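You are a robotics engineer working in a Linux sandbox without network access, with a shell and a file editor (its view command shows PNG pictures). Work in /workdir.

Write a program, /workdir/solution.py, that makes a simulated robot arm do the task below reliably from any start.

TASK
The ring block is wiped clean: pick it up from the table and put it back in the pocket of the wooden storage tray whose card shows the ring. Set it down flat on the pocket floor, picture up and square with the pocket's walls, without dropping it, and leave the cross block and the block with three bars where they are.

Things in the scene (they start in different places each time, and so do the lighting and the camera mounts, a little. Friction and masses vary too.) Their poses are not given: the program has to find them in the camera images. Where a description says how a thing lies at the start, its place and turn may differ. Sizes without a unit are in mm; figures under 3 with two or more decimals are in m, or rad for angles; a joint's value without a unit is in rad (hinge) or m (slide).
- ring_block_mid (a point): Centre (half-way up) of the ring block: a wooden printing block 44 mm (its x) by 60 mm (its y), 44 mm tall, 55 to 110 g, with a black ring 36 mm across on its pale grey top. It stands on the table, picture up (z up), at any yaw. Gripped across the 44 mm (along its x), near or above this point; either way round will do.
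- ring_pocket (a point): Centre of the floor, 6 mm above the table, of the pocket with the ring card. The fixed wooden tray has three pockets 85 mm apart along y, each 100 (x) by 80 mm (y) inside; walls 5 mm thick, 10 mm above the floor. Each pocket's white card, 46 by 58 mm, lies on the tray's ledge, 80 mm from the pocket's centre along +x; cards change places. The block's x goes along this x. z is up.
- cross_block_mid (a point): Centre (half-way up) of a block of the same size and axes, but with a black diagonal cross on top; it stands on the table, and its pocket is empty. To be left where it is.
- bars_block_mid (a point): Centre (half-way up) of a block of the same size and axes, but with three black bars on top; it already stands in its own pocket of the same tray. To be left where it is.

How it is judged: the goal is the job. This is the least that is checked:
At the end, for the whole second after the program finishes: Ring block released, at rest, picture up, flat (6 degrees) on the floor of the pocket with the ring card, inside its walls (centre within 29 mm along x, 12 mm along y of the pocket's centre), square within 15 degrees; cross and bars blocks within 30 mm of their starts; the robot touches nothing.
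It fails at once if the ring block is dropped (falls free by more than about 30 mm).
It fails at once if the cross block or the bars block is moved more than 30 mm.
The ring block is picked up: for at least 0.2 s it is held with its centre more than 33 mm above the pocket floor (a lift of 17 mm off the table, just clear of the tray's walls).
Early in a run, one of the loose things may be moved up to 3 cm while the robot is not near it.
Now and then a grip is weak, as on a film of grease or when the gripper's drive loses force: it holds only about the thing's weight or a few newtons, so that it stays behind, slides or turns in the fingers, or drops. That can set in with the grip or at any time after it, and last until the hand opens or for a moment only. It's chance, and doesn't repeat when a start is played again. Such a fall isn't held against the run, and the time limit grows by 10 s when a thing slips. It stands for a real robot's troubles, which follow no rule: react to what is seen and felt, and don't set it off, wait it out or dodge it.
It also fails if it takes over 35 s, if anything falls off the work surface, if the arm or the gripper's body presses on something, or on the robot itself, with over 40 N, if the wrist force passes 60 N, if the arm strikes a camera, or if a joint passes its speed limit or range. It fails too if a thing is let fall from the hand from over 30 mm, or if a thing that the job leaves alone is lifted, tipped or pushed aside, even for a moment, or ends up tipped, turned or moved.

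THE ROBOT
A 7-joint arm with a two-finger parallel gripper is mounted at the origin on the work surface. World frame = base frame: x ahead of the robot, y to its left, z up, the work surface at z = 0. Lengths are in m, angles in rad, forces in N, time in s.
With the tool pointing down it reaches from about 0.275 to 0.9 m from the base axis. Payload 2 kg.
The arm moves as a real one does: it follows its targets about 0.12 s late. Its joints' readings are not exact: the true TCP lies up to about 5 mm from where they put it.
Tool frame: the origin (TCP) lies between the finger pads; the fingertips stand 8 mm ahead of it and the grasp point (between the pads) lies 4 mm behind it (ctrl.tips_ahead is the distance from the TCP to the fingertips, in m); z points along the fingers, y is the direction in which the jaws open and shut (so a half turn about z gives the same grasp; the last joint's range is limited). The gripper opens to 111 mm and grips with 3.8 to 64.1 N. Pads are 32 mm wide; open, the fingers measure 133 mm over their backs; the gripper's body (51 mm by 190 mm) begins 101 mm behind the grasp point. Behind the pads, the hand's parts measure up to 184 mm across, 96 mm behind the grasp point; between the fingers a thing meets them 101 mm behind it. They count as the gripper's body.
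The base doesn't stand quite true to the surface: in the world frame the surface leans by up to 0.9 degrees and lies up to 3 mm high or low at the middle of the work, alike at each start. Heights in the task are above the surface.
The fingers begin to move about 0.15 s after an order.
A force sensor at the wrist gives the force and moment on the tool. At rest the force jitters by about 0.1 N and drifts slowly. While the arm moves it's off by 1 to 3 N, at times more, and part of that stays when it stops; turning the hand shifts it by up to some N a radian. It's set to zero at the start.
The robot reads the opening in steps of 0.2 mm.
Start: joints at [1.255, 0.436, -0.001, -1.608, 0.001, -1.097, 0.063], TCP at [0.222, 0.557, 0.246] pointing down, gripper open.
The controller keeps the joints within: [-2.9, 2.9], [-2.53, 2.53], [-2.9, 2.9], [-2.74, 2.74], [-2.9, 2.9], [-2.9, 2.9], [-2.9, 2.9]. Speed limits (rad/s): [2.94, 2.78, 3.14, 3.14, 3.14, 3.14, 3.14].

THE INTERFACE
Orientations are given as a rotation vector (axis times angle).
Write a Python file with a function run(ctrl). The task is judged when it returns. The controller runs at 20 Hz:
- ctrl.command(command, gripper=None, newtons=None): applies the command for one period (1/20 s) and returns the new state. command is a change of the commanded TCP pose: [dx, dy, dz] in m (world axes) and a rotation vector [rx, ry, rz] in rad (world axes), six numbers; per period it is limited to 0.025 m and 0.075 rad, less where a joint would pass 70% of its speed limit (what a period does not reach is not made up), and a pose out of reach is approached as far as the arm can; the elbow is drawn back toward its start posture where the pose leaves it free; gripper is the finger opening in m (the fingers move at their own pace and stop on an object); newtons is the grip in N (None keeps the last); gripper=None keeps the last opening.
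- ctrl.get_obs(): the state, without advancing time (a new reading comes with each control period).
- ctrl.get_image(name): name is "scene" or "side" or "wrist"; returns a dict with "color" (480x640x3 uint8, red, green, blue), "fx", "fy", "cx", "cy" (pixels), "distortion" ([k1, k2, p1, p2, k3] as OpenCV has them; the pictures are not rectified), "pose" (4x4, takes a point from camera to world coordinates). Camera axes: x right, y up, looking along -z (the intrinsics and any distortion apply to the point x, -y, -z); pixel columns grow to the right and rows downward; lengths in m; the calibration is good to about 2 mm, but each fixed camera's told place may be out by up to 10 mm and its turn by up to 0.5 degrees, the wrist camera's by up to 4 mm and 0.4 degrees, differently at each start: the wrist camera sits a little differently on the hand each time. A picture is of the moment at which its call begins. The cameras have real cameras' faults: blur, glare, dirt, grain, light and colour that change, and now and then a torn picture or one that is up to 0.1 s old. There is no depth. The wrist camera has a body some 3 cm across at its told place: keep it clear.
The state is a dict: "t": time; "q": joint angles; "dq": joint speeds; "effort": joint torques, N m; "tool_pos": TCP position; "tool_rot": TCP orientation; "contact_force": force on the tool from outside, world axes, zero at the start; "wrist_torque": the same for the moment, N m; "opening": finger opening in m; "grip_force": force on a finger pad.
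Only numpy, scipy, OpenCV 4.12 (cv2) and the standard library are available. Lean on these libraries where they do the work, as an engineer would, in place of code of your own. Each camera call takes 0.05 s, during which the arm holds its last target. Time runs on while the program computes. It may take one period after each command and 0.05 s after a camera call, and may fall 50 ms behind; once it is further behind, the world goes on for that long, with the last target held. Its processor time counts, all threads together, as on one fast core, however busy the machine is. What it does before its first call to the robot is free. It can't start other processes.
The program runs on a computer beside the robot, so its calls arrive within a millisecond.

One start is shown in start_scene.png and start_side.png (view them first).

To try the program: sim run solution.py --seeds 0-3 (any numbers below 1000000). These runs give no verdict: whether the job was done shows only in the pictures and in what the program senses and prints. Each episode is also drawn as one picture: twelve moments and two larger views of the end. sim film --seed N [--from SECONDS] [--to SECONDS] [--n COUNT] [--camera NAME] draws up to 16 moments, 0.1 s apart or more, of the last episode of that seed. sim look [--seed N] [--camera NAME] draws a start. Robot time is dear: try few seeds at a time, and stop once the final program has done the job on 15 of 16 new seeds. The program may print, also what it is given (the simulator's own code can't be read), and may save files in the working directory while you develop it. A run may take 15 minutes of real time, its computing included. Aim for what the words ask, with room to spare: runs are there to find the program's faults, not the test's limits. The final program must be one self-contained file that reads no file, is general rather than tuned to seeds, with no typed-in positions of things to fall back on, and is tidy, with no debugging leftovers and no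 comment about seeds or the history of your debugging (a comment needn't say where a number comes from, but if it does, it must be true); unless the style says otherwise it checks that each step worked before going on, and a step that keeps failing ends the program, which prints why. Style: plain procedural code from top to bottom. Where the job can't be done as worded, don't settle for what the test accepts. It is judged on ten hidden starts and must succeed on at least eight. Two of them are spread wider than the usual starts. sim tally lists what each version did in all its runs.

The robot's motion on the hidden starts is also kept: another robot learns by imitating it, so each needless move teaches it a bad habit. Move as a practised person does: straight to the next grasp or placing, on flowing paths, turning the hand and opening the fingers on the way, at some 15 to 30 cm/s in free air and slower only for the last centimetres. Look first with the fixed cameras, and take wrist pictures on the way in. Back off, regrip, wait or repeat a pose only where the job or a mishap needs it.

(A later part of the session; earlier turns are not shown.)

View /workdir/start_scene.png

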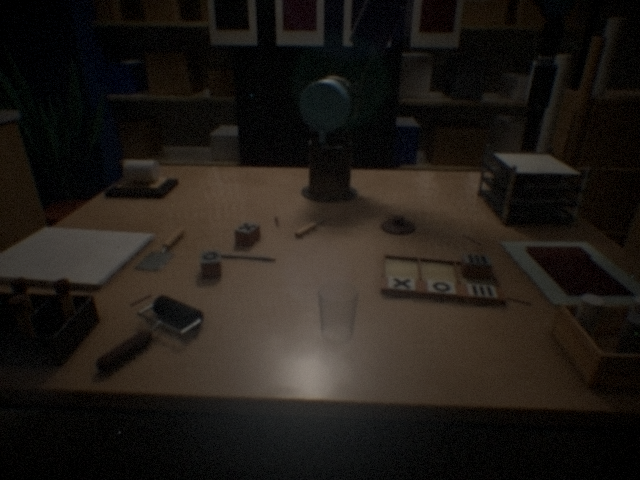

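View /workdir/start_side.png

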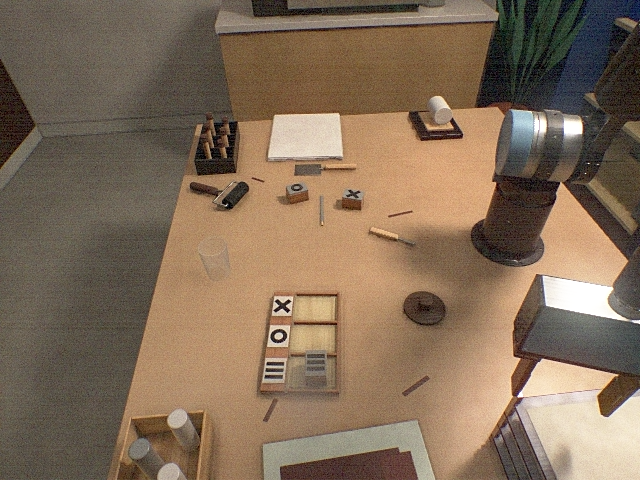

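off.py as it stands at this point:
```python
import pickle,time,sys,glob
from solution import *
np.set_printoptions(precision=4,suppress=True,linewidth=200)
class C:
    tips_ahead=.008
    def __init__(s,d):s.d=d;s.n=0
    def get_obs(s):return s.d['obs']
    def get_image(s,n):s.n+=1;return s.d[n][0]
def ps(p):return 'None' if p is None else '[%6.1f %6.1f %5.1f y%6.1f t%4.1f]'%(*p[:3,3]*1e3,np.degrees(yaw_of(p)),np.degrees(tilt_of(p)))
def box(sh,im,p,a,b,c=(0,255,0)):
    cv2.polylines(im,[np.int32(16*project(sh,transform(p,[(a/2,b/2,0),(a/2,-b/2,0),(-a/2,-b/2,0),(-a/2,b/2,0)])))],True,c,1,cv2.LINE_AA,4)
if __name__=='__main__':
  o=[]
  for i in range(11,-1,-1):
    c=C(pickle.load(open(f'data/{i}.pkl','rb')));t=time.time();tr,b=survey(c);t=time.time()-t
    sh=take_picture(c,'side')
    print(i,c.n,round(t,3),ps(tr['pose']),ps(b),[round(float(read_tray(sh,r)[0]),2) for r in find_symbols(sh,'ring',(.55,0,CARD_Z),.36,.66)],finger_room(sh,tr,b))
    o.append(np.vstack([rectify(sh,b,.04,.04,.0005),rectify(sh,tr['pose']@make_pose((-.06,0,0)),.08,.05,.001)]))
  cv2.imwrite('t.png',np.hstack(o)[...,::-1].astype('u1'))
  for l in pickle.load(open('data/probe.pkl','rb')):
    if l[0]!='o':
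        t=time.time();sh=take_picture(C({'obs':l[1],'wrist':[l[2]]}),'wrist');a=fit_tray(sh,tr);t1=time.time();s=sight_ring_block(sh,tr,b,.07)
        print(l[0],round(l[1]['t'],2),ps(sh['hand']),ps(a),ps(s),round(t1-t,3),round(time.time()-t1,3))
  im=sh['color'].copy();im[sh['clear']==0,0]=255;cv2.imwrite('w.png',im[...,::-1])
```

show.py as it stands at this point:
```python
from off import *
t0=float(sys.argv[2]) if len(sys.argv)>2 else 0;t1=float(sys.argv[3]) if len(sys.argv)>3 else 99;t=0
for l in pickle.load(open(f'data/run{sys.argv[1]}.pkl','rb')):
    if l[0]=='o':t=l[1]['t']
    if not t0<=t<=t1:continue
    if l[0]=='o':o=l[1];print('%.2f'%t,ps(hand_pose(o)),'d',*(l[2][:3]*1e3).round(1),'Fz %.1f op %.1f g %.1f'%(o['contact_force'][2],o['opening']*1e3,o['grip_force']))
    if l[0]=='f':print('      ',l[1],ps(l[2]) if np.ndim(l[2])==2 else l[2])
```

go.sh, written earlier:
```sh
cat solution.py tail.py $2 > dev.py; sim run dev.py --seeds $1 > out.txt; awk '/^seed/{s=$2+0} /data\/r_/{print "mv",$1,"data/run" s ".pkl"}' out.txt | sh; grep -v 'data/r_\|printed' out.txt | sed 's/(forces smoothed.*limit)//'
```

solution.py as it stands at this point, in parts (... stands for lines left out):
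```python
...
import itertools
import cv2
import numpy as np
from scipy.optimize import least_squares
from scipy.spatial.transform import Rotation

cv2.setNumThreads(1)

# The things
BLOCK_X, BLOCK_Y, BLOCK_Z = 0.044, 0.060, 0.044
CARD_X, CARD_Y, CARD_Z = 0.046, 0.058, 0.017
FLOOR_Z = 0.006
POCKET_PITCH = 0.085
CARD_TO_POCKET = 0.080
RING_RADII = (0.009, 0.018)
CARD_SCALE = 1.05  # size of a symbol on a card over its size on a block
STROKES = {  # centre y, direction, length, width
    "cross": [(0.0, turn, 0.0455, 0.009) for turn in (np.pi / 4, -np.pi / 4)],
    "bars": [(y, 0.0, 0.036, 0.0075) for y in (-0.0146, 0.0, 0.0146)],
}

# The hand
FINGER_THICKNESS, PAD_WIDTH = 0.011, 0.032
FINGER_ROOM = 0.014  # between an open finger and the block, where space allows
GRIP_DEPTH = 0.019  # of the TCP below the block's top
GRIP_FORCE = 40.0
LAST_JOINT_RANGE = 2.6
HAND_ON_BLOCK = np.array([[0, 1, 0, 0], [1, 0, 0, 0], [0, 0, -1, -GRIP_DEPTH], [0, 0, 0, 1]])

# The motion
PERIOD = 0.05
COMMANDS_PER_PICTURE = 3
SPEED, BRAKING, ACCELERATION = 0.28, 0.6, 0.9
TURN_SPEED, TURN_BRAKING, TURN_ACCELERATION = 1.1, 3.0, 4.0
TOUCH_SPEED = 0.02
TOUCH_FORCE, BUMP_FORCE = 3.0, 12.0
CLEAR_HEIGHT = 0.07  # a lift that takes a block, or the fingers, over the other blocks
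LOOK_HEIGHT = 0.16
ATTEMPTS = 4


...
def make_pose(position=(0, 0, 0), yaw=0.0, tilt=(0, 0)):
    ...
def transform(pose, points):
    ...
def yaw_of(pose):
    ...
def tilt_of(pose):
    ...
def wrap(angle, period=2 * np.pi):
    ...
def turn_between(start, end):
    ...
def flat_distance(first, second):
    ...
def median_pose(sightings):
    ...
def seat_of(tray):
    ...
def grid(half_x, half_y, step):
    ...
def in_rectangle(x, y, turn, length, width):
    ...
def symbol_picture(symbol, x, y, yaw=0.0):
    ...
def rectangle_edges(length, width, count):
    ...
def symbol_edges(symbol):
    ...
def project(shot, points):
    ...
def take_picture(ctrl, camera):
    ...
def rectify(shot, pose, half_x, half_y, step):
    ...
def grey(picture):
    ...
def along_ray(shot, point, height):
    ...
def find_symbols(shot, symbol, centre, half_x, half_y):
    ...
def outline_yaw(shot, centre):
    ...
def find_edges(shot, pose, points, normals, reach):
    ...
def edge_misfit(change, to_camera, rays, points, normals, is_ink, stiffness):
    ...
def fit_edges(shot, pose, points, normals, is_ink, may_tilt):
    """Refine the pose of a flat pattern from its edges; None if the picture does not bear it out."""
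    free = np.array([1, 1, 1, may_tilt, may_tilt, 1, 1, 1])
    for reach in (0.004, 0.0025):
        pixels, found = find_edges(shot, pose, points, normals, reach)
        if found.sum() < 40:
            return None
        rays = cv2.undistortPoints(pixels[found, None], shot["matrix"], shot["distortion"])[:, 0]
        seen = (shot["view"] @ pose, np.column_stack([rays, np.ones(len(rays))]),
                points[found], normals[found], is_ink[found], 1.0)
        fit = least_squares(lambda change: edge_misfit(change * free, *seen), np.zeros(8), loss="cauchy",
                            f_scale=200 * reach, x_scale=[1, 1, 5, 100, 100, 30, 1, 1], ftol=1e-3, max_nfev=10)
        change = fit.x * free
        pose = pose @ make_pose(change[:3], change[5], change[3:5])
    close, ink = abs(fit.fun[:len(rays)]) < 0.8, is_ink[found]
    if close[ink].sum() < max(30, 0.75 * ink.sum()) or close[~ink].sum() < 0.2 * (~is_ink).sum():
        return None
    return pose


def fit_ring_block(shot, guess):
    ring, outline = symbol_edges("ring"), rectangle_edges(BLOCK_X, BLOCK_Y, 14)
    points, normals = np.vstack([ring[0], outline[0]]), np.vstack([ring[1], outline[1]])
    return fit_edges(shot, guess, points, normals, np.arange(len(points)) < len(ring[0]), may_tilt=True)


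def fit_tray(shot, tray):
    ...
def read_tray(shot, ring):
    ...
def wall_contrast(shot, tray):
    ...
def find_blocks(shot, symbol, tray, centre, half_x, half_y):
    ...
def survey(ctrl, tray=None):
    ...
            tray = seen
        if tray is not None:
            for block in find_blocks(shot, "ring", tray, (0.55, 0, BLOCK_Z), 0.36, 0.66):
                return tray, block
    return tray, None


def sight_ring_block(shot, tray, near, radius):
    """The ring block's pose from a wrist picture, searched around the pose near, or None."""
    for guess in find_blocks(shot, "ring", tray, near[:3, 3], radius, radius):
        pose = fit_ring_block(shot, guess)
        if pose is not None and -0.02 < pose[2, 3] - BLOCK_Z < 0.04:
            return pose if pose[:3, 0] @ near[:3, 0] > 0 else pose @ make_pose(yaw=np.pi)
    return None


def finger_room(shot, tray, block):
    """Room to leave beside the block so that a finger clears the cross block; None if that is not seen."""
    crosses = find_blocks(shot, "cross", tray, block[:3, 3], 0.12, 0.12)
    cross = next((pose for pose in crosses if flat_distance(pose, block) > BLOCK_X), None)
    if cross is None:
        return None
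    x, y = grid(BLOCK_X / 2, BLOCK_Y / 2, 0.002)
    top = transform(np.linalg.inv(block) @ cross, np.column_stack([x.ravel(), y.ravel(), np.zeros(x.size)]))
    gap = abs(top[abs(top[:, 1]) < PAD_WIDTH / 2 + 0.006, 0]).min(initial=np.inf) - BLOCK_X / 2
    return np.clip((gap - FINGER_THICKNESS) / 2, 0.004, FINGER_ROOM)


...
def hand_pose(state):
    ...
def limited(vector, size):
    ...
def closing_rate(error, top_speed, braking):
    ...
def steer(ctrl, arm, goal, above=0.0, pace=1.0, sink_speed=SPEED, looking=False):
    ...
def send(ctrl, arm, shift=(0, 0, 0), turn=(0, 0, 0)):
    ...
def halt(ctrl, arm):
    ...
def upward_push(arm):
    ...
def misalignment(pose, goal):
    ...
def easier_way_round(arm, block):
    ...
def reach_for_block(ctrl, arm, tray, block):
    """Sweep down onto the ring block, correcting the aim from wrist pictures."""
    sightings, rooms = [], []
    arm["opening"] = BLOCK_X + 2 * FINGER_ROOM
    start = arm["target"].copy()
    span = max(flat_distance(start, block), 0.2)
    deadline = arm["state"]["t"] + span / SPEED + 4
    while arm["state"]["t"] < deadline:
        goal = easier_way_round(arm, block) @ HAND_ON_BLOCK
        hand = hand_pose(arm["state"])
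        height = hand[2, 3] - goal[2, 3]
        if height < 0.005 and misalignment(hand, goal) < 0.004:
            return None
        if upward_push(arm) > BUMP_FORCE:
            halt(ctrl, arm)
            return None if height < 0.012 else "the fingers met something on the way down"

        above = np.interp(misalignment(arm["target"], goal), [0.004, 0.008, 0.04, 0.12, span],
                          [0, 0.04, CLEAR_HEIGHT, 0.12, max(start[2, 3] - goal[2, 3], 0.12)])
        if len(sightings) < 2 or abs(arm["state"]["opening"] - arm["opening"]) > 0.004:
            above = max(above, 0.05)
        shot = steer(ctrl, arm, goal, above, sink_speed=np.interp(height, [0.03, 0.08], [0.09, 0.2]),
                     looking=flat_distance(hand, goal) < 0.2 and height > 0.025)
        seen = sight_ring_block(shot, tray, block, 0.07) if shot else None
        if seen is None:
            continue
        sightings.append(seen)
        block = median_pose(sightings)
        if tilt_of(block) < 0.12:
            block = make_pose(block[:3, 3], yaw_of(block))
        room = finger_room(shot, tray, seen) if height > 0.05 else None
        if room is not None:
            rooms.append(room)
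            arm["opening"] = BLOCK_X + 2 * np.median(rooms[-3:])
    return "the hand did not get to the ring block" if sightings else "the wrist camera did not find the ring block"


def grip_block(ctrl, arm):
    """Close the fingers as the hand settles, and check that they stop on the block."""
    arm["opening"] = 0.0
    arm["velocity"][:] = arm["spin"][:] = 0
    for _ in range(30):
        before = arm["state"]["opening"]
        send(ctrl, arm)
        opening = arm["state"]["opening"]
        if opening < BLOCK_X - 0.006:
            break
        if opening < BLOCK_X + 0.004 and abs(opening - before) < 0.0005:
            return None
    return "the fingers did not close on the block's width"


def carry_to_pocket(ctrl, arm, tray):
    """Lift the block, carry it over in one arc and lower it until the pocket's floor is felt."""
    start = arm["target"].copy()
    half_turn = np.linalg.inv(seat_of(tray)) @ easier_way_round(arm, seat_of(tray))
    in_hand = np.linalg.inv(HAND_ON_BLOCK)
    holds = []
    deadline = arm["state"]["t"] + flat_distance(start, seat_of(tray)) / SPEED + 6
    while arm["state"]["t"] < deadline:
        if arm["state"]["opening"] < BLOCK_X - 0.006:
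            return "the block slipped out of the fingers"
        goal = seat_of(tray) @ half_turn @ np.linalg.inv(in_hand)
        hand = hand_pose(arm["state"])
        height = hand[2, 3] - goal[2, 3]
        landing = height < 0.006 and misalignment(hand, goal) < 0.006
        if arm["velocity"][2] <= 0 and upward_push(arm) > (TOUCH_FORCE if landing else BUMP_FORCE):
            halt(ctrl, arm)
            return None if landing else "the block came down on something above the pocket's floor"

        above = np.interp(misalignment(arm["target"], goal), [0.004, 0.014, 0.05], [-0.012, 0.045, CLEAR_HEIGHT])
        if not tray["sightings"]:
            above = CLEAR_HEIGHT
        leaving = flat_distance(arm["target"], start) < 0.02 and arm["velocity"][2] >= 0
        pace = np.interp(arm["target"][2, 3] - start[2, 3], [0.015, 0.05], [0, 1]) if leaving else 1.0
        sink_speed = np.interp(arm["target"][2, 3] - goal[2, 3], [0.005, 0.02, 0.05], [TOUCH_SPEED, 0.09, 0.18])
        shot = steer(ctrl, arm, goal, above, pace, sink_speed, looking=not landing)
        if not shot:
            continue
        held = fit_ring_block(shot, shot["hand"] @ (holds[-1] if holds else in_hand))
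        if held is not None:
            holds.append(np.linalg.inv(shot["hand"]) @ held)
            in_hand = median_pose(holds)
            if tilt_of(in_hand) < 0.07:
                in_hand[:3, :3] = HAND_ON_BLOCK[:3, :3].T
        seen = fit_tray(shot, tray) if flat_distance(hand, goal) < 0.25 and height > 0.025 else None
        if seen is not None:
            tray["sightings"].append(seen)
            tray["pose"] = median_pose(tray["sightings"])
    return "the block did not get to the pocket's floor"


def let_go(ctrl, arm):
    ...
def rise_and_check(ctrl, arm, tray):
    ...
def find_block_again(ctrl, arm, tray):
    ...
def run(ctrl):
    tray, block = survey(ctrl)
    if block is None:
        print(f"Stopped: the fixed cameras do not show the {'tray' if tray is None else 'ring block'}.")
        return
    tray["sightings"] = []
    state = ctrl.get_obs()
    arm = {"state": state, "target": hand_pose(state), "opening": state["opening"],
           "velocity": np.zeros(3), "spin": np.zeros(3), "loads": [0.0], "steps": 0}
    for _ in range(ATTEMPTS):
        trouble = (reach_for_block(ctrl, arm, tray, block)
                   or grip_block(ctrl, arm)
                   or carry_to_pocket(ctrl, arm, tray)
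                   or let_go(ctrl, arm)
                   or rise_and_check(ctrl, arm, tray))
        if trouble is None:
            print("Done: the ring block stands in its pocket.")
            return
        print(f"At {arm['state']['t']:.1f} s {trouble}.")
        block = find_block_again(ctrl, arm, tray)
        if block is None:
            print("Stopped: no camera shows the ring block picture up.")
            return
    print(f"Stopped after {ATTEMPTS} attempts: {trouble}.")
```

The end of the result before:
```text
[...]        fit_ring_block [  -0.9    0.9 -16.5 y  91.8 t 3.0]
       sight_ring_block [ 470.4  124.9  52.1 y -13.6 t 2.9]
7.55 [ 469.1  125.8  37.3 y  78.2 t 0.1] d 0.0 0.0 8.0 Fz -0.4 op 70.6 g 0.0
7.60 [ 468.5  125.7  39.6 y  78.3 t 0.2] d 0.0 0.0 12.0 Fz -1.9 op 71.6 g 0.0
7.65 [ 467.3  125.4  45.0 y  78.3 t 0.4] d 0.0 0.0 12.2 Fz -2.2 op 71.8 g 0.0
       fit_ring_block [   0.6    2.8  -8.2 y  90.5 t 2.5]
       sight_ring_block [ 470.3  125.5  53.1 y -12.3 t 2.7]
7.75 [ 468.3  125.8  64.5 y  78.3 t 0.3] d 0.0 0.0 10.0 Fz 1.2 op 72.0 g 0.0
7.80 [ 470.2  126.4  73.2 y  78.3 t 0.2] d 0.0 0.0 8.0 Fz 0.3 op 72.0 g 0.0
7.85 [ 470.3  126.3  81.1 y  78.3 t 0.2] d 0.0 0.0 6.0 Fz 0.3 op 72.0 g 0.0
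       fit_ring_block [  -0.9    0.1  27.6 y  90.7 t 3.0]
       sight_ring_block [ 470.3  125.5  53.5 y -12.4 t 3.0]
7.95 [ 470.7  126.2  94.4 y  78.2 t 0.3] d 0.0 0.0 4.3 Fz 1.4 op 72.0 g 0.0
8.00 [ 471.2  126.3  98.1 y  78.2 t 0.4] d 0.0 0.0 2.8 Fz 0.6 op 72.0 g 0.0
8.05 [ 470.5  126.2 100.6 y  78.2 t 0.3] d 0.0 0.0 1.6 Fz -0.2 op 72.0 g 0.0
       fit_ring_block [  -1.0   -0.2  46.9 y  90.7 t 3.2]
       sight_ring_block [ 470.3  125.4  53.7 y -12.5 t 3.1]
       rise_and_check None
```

```bash
cd /workdir; cat > edges.py <<'E'
from off import *
o=[]
for a in sys.argv[1:]:
    s,t=a.split(':');t=float(t);L=pickle.load(open(f'data/run{s}.pkl','rb'))
    k=min((i for i,l in enumerate(L) if l[0]=='wrist'),key=lambda i:abs(L[i][1]['t']-t))
    sh=take_picture(C({'obs':L[k][1],'wrist':[L[k][2]]}),'wrist')
    j=min((i for i,l in enumerate(L) if l[0]=='f' and l[1]=='fit_ring_block' and l[2] is not None),key=lambda i:abs(i-k))
    p=sh['hand']@L[j][2];c=project(sh,p[None,:3,3])[0].astype(int)-80;c=np.clip(c,0,[480,320])
    im=cv2.resize(sh['color'][c[1]:c[1]+160,c[0]:c[0]+160],None,fx=3,fy=3,interpolation=cv2.INTER_CUBIC)
    for P,N in (symbol_edges('ring'),rectangle_edges(BLOCK_X,BLOCK_Y,14)):
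        px,f=find_edges(sh,p,P,N,.0025)
        for q in project(sh,transform(p,P)):cv2.circle(im,np.int32((q-c+.5)*3),1,(0,0,255),-1)
        for q in px[f]:cv2.circle(im,np.int32((q-c+.5)*3),1,(0,255,0),-1)
    cv2.putText(im,a,(5,20),0,.7,(255,0,0),2);o.append(im)
while len(o)%4:o.append(o[0]*0)
cv2.imwrite('t.png',np.vstack([np.hstack(o[i:i+4]) for i in range(0,len(o),4)])[...,::-1])
E
python3 edges.py 0:3.0 0:3.6 0:3.8 0:4.5 0:4.9 0:6.5 0:7.65 0:8.05
```

View /workdir/t.png

View /workdir/pics/film_14_0.png

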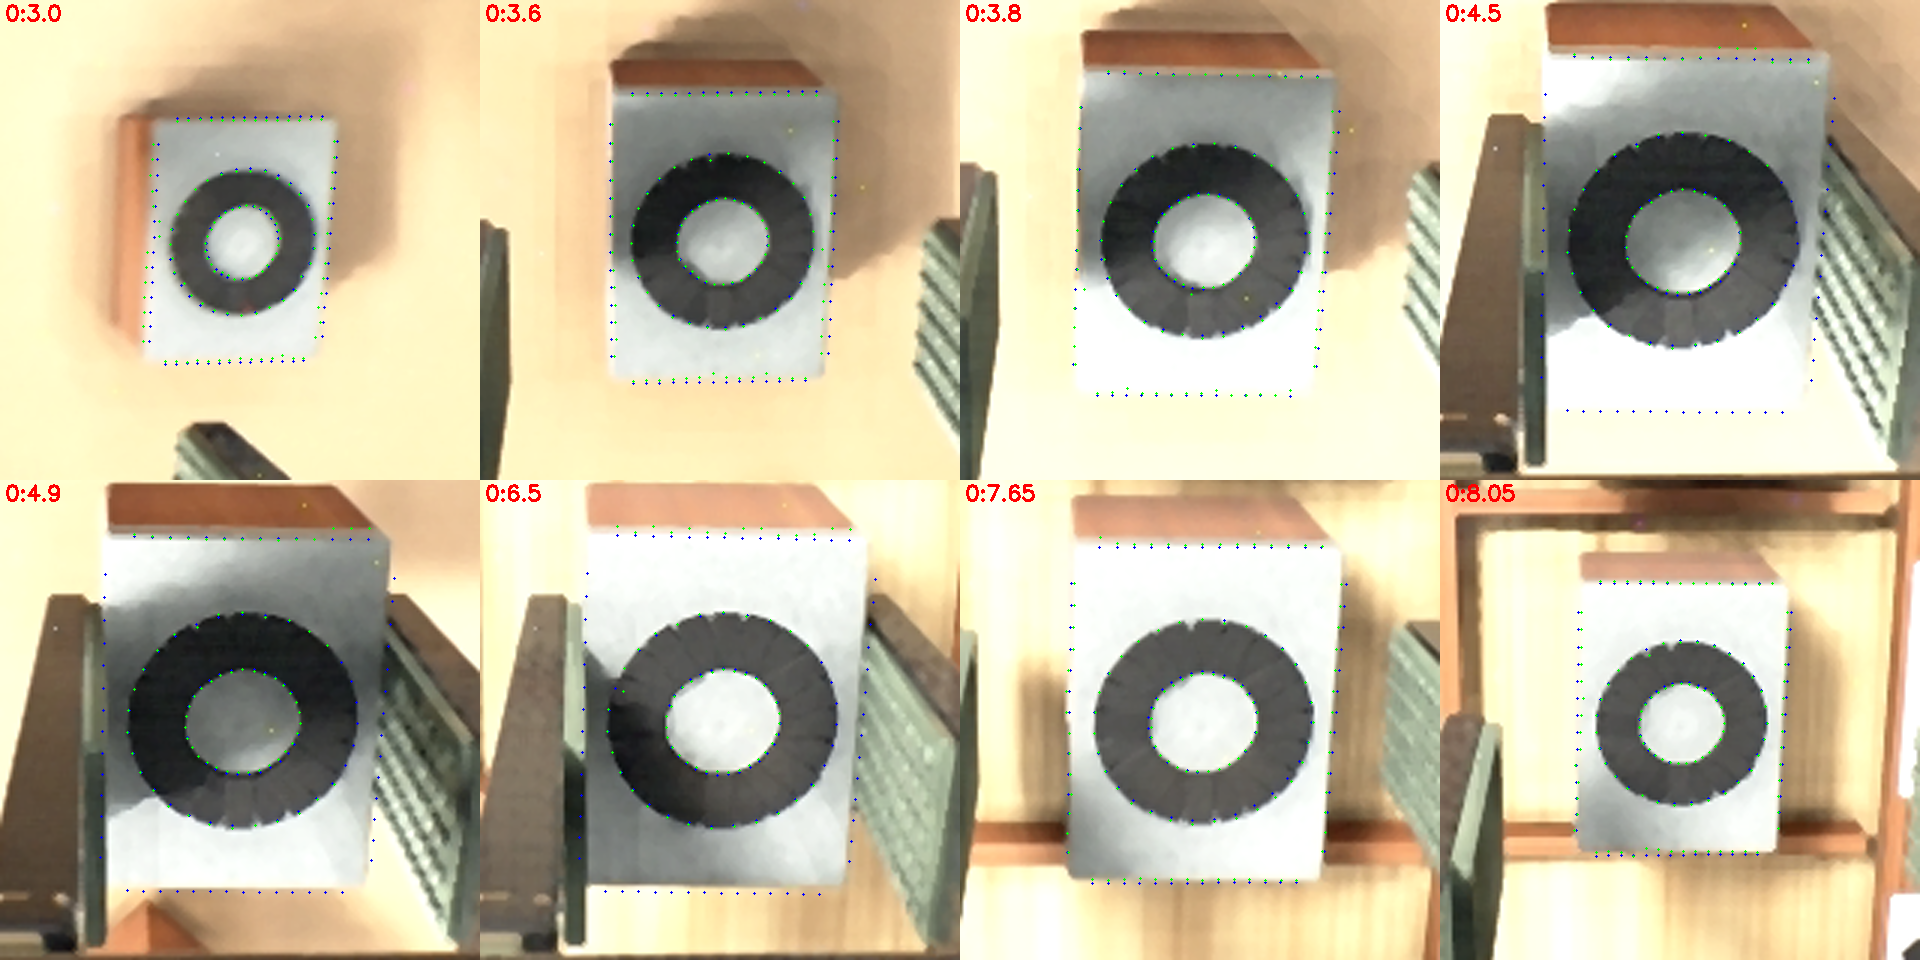

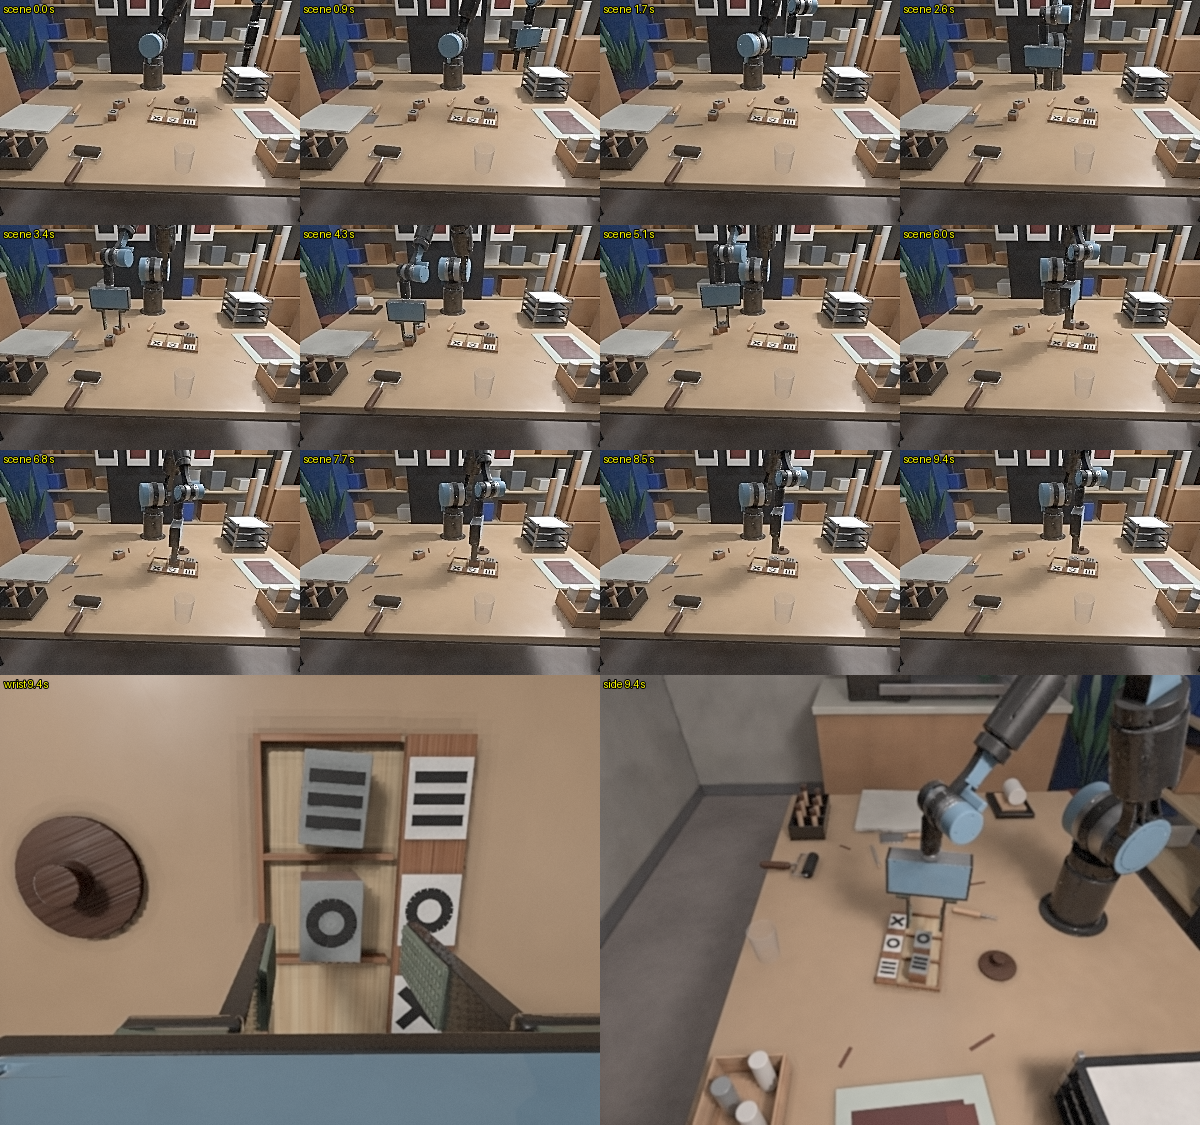

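```bash
cd /workdir; cat > ed.py <<'E'
s=open('solution.py').read()
def rep(a,b):
    global s
    assert s.count(a)==1,a
    s=s.replace(a,b);open('solution.py','w').write(s)
E
python3 - <<'E'
from ed import rep
rep("GRIP_FORCE = 40.0","GRIP_FORCE = 20.0")
rep("TOUCH_SPEED = 0.02","TOUCH_SPEED = 0.007")
rep("0.046, 0.058, 0.017","0.046, 0.058, 0.018")
rep("[0.005, 0.02, 0.05], [TOUCH_SPEED, 0.09, 0.18]","[0.002, 0.015, 0.05], [TOUCH_SPEED, 0.09, 0.18]")
rep("close[~ink].sum() < 0.2 * (~is_ink).sum()","close[~ink].sum() < 0.4 * (~ink).sum()")
E
cat > summ.py <<'E'
from off import *
for s in sys.argv[1:]:
    L=pickle.load(open(f'data/run{s}.pkl','rb'));ev={};tr=[];h=[];sb=[];rooms=[];n=[0,0,0];stage=0;o=None;ts=[]
    for l in L:
        if l[0]=='o':o=l[1]
        if l[0]!='f':continue
        if l[1]=='fit_tray':tr+=[l[2]]
        elif l[1]=='fit_ring_block':h+=[l[2]]*(stage==2)
        elif l[1]=='sight_ring_block':sb+=[l[2]]*(stage==0)
        elif l[1]=='finger_room':rooms+=[] if l[2] is None else [round(1e3*l[2])]
        else:
            stage+=1;ev.setdefault(l[1],o)
            if stage==3:break
    ok=lambda a:[x for x in a if x is not None]
    try:
        o=ev['carry_to_pocket'];ih=median_pose(ok(h));e=(hand_pose(o)@ih)[2,3]-seat_of({'pose':median_pose(ok(tr))})[2,3]
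        print(s,'grip %.1f land %.1f'%(ev['grip_block']['t'],o['t']),'zerr %.1f'%(e*1e3),'inhand',ps(ih),'fits',*['%d/%d'%(len(ok(a)),len(a)) for a in (sb,h,tr)],rooms,'q7 %.1f %.1f'%(ev['grip_block']['q'][6],o['q'][6]))
    except Exception as x:print(s,repr(x))
E
sh go.sh 1-5; python3 summ.py 0 1 2 3 4 5
```

```text
seed 1: ran (11.4 s)
  peaks : {'wrist_N': 11.7, 'joint_speed': 0.28}
    Block off the pocket's centre by 1.0, 0.3 mm, skew 0.3 deg, tilt 2.9 deg.
    Done: the ring block stands in its pocket.
seed 2: ran (9.35 s)
  peaks : {'wrist_N': 11.02, 'joint_speed': 0.26}
    At 4.2 s the block came down on something above the pocket's floor.
    Block off the pocket's centre by -0.3, -0.4 mm, skew 0.4 deg, tilt 2.7 deg.
    Done: the ring block stands in its pocket.
seed 3: ran (10.75 s, 0.05 s of it while the program computed)
  peaks : {'wrist_N': 12.9, 'joint_speed': 0.32}
    Block off the pocket's centre by 0.6, 1.0 mm, skew 0.4 deg, tilt 0.2 deg.
    Done: the ring block stands in its pocket.
seed 4: stopped at 4.52 s: the force at the wrist passed 60 N (4.52 s, 0.05 s of it while the program computed)
  peaks : {'wrist_N': 61.93, 'joint_speed': 0.42}
seed 5: ran (10.2 s)
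  peaks : {'wrist_N': 18.0, 'joint_speed': 0.48}
    Block off the pocket's centre by 0.3, 0.4 mm, skew 0.2 deg, tilt 3.7 deg.
    Done: the ring block stands in its pocket.
seed 1 drawn, picture: /workdir/pics/film_19_1.png
seed 2 drawn, picture: /workdir/pics/film_19_2.png
seed 3 drawn, picture: /workdir/pics/film_19_3.png
seed 4 drawn, picture: /workdir/pics/film_19_4.png
seed 5 drawn, picture: /workdir/pics/film_19_5.png
5 run
0 grip 4.4 land 7.2 zerr -1.0 inhand [  -0.1    0.8 -17.5 y  90.9 t 0.8] fits 7/7 10/12 6/6 [14] q7 -0.4 -0.9
1 grip 4.8 land 9.2 zerr -11.0 inhand [  -1.0   -3.0 -15.5 y  91.5 t 1.0] fits 4/9 11/11 3/6 [] q7 -1.2 -1.4
2 IndexError('invalid index to scalar variable.')
3 grip 4.9 land 8.6 zerr 0.6 inhand [   0.2   -0.6 -14.7 y  90.7 t 2.7] fits 4/7 15/16 3/6 [14] q7 -1.8 -1.2
4 KeyError('carry_to_pocket')
5 grip 4.7 land 8.1 zerr -0.3 inhand [   0.3    0.5 -17.3 y  90.5 t 1.6] fits 4/6 14/14 6/6 [] q7 -2.3 -1.1
numpy/_core/fromnumeric.py:3860: RuntimeWarning: Mean of empty slice.
  return _methods._mean(a, axis=axis, dtype=dtype,
numpy/_core/_methods.py:144: RuntimeWarning: invalid value encountered in scalar divide
  ret = ret.dtype.type(ret / rcount)
```

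```bash
cd /workdir; python3 show.py 4 2.7; echo; python3 show.py 2 3.7 4.6; echo; python3 show.py 1 5 8 | grep -B2 fit_tray
cat > wr.py <<'E'
from off import *
o=[]
for a in sys.argv[1:]:
    s,t=a.split(':');t=float(t);L=pickle.load(open(f'data/run{s}.pkl','rb'))
    l=min((l for l in L if l[0]=='wrist'),key=lambda l:abs(l[1]['t']-t));im=l[2]['color'].copy()
    cv2.putText(im,a,(5,470),0,.8,(255,0,0),2);o.append(im)
while len(o)%3:o.append(o[0]*0)
cv2.imwrite('w.png',np.vstack([np.hstack(o[i:i+3]) for i in range(0,len(o),3)])[...,::-1])
E
python3 wr.py 4:3.2 4:3.6 4:4.0 4:4.4 1:6.1 1:6.7 1:3.2 1:3.6 1:4.0
```

View /workdir/w.png

```text
2.70 [ 501.0  -35.3 163.6 y  96.0 t 0.0] d 5.9 -12.6 -1.9 Fz -0.3 op 72.0 g 0.0
2.75 [ 506.9  -47.9 161.8 y  96.0 t 0.0] d 5.9 -12.6 -1.9 Fz 0.4 op 72.0 g 0.0
2.80 [ 512.8  -60.4 159.9 y  96.0 t 0.0] d 7.9 -16.7 -2.5 Fz 0.0 op 72.0 g 0.0
       sight_ring_block None
2.90 [ 524.9  -85.9 156.0 y  95.8 t 0.1] d 7.9 -16.7 -2.5 Fz 0.8 op 72.0 g 0.0
2.95 [ 528.8  -96.0 154.1 y  95.8 t 0.0] d 7.9 -16.7 -2.5 Fz -0.1 op 72.0 g 0.0
3.00 [ 534.1 -106.8 152.7 y  96.0 t 0.1] d 7.8 -16.5 -3.7 Fz -0.4 op 72.0 g 0.0
       sight_ring_block None
3.10 [ 549.0 -134.2 148.6 y  95.9 t 0.2] d 7.6 -16.1 -5.8 Fz 0.2 op 72.0 g 0.0
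3.15 [ 553.1 -145.3 145.3 y  95.8 t 0.1] d 7.1 -15.1 -7.4 Fz 0.8 op 72.0 g 0.0
3.20 [ 558.1 -156.3 141.4 y  95.9 t 0.1] d 6.1 -13.0 -8.1 Fz 0.8 op 72.0 g 0.0
       sight_ring_block None
3.30 [ 569.8 -180.6 129.4 y  95.8 t 0.1] d 5.2 -11.0 -8.3 Fz 0.5 op 72.0 g 0.0
3.35 [ 572.3 -188.9 123.1 y  95.7 t 0.1] d 4.3 -9.0 -8.6 Fz 0.4 op 72.0 g 0.0
3.40 [ 575.4 -196.5 116.9 y  95.8 t 0.2] d 3.4 -7.2 -8.7 Fz 0.7 op 72.0 g 0.0
       fit_ring_block [ -60.3   27.4  78.7 y  94.8 t 4.4]
       sight_ring_block [ 608.6 -253.5  38.1 y   1.0 t 4.4]
       finger_room None
3.50 [ 582.9 -210.7 102.9 y  95.8 t 0.1] d 4.7 -8.8 -5.3 Fz -0.9 op 72.0 g 0.0
3.55 [ 584.3 -215.1  97.4 y  95.5 t 0.3] d 5.4 -9.0 -2.3 Fz -0.9 op 72.0 g 0.0
3.60 [ 587.8 -220.7  94.1 y  94.8 t 0.3] d 4.3 -7.2 -5.3 Fz -0.3 op 72.0 g 0.0
       fit_ring_block [ -37.2   19.7  54.6 y  93.1 t 1.9]
       sight_ring_block [ 610.3 -256.0  39.3 y   1.6 t 2.2]
       finger_room None
3.70 [ 598.3 -235.2  88.8 y  93.0 t 0.1] d 3.7 -6.1 -5.3 Fz 0.3 op 72.0 g 0.0
3.75 [ 600.6 -239.9  85.5 y  92.5 t 0.1] d 2.8 -4.5 -5.8 Fz 0.6 op 72.0 g 0.0
3.80 [ 602.8 -243.4  81.7 y  92.1 t 0.0] d 1.9 -3.1 -5.6 Fz 0.7 op 72.0 g 0.0
       fit_ring_block [  -9.4    5.2  42.6 y  90.2 t 1.3]
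       sight_ring_block [ 608.4 -252.6  39.1 y   1.9 t 1.3]
       finger_room 0.004
3.90 [ 607.3 -249.7  72.1 y  91.8 t 0.1] d 1.0 -1.7 -2.0 Fz -1.4 op 72.0 g 0.0
3.95 [ 607.5 -251.4  68.3 y  91.7 t 0.2] d -0.1 0.1 1.4 Fz -0.9 op 72.0 g 0.0
4.00 [ 607.3 -252.4  66.4 y  91.6 t 0.3] d -0.2 0.3 1.1 Fz -1.2 op 72.0 g 0.0
       fit_ring_block [  -0.2    1.2  27.1 y  89.0 t 1.1]
       sight_ring_block [ 608.4 -252.5  39.3 y   2.6 t 1.4]
4.10 [ 608.1 -252.9  67.6 y  91.6 t 0.2] d -0.2 0.7 0.6 Fz -0.4 op 57.1 g 0.0
4.15 [ 608.7 -252.7  69.2 y  91.7 t 0.1] d -0.1 0.3 0.2 Fz -0.0 op 53.7 g 0.0
4.20 [ 609.5 -252.4  70.7 y  91.8 t 0.1] d -0.1 0.2 -3.8 Fz 0.2 op 52.5 g 0.0
       fit_ring_block [  -0.4   -0.9  32.4 y  89.2 t 1.0]
       sight_ring_block [ 608.7 -252.8  38.3 y   2.6 t 1.0]
4.30 [ 610.2 -251.6  70.6 y  92.0 t 0.2] d -0.0 0.0 -7.8 Fz -0.3 op 52.1 g 0.0
4.35 [ 610.5 -251.7  68.7 y  92.1 t 0.3] d 0.0 -0.0 -9.0 Fz 1.0 op 51.9 g 0.0
4.40 [ 611.1 -252.2  63.9 y  92.3 t 0.4] d 0.0 -0.0 -8.7 Fz 1.8 op 51.9 g 0.0
       fit_ring_block [   0.1   -2.8  24.2 y  90.4 t 1.8]
       sight_ring_block [ 608.5 -252.3  39.7 y   1.9 t 1.4]
4.50 [ 610.1 -252.9  48.6 y  92.5 t 0.2] d 0.0 0.1 -7.2 Fz 83.5 op 51.9 g 42.6

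3.70 [ 538.7 -146.7  30.7 y  37.2 t 0.1] d -0.1 0.1 -1.0 Fz 0.0 op 72.0 g 0.0
3.75 [ 538.6 -146.2  29.3 y  37.2 t 0.1] d -0.1 0.0 -0.6 Fz 0.3 op 72.0 g 0.0
       reach_for_block None
3.80 [ 538.7 -146.1  28.5 y  37.2 t 0.1] d 0.0 0.0 0.0 Fz 0.5 op 72.0 g 0.0
3.85 [ 538.9 -146.1  28.0 y  37.2 t 0.2] d 0.0 0.0 0.0 Fz 0.5 op 72.0 g 0.0
3.90 [ 539.0 -146.2  27.8 y  37.2 t 0.2] d 0.0 0.0 0.0 Fz 0.4 op 72.0 g 0.0
3.95 [ 538.9 -146.3  27.6 y  37.2 t 0.1] d 0.0 0.0 0.0 Fz 0.5 op 65.7 g 0.0
4.00 [ 538.8 -146.4  27.4 y  37.2 t 0.1] d 0.0 0.0 0.0 Fz 0.4 op 54.1 g 0.0
4.05 [ 538.7 -146.4  27.2 y  37.2 t 0.1] d 0.0 0.0 0.0 Fz 4.9 op 44.0 g 20.0
4.10 [ 538.7 -146.5  27.2 y  37.2 t 0.1] d 0.0 0.0 0.0 Fz 13.4 op 44.0 g 20.0
       grip_block None
4.15 [ 538.7 -146.5  27.2 y  37.2 t 0.1] d 0.0 0.0 1.0 Fz 10.3 op 44.0 g 20.0
       carry_to_pocket the block came down on something above the pocket's floor
4.20 [ 538.7 -146.5  27.2 y  37.2 t 0.1] d 0.0 0.0 4.0 Fz 0.8 op 44.0 g 20.0
       fit_ring_block [  -1.1    0.4 -15.7 y  91.0 t 0.8]
       sight_ring_block [ 538.0 -147.5  42.9 y -53.8 t 0.9]
       find_block_again [ 538.0 -147.5  42.9 y -53.8 t 0.9]
       reach_for_block None
4.30 [ 538.2 -146.5  29.2 y  37.2 t 0.1] d 0.0 0.0 0.0 Fz -0.9 op 44.0 g 20.0
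       grip_block None
4.35 [ 538.3 -146.6  30.8 y  37.2 t 0.1] d 0.0 0.0 4.0 Fz -0.1 op 50.1 g 0.0
4.40 [ 538.2 -146.7  32.4 y  37.2 t 0.1] d 0.0 0.0 8.0 Fz -0.6 op 61.7 g 0.0
4.45 [ 537.0 -146.4  35.2 y  37.2 t 0.1] d 0.0 0.0 12.0 Fz -1.5 op 62.1 g 0.0
       fit_ring_block [  -1.2    1.3  -5.5 y  91.2 t 5.3]
4.55 [ 536.4 -145.8  48.9 y  37.2 t 0.3] d -0.3 3.6 13.7 Fz -1.3 op 43.6 g 20.0
4.60 [ 537.8 -145.7  57.1 y  37.5 t 0.1] d -0.7 7.5 13.0 Fz -1.8 op 43.6 g 20.0

5.70 [ 519.6  -71.7 106.7 y  80.3 t 0.2] d -5.5 17.8 0.0 Fz -1.1 op 44.0 g 20.0
       fit_ring_block [  -0.5   -3.1 -16.6 y  90.9 t 1.7]
       fit_tray None
--
5.90 [ 502.9  -18.2 106.4 y  91.2 t 0.2] d -5.5 17.8 0.0 Fz -0.7 op 44.0 g 20.0
       fit_ring_block [  -0.7   -3.0 -16.2 y  91.1 t 0.8]
       fit_tray None
--
6.10 [ 486.3   35.3 106.3 y  97.3 t 0.2] d -5.2 16.7 -0.0 Fz -0.5 op 44.0 g 20.0
       fit_ring_block [  -0.6   -3.0 -16.4 y  90.2 t 1.2]
       fit_tray None
--
6.30 [ 470.7   85.8 106.1 y  99.7 t 0.2] d -3.2 10.3 -0.0 Fz -1.1 op 44.0 g 18.3
       fit_ring_block [  -1.0   -3.0 -15.3 y  90.4 t 1.0]
       fit_tray [ 532.7  145.4  21.6 y   9.8 t 0.0]
--
6.50 [ 462.3  119.1 103.6 y 100.2 t 0.4] d -0.9 4.4 -9.9 Fz 0.5 op 44.0 g 18.3
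       fit_ring_block [  -1.1   -2.9 -15.1 y  90.4 t 1.3]
       fit_tray [ 536.4  147.4  10.9 y   9.7 t 0.0]
--
6.70 [ 460.2  132.8  76.8 y  99.9 t 0.3] d 0.4 1.1 -9.1 Fz 0.8 op 44.0 g 18.3
       fit_ring_block [  -1.0   -3.0 -15.5 y  91.5 t 0.8]
       fit_tray [ 532.9  145.9  20.6 y   9.7 t 0.0]
```

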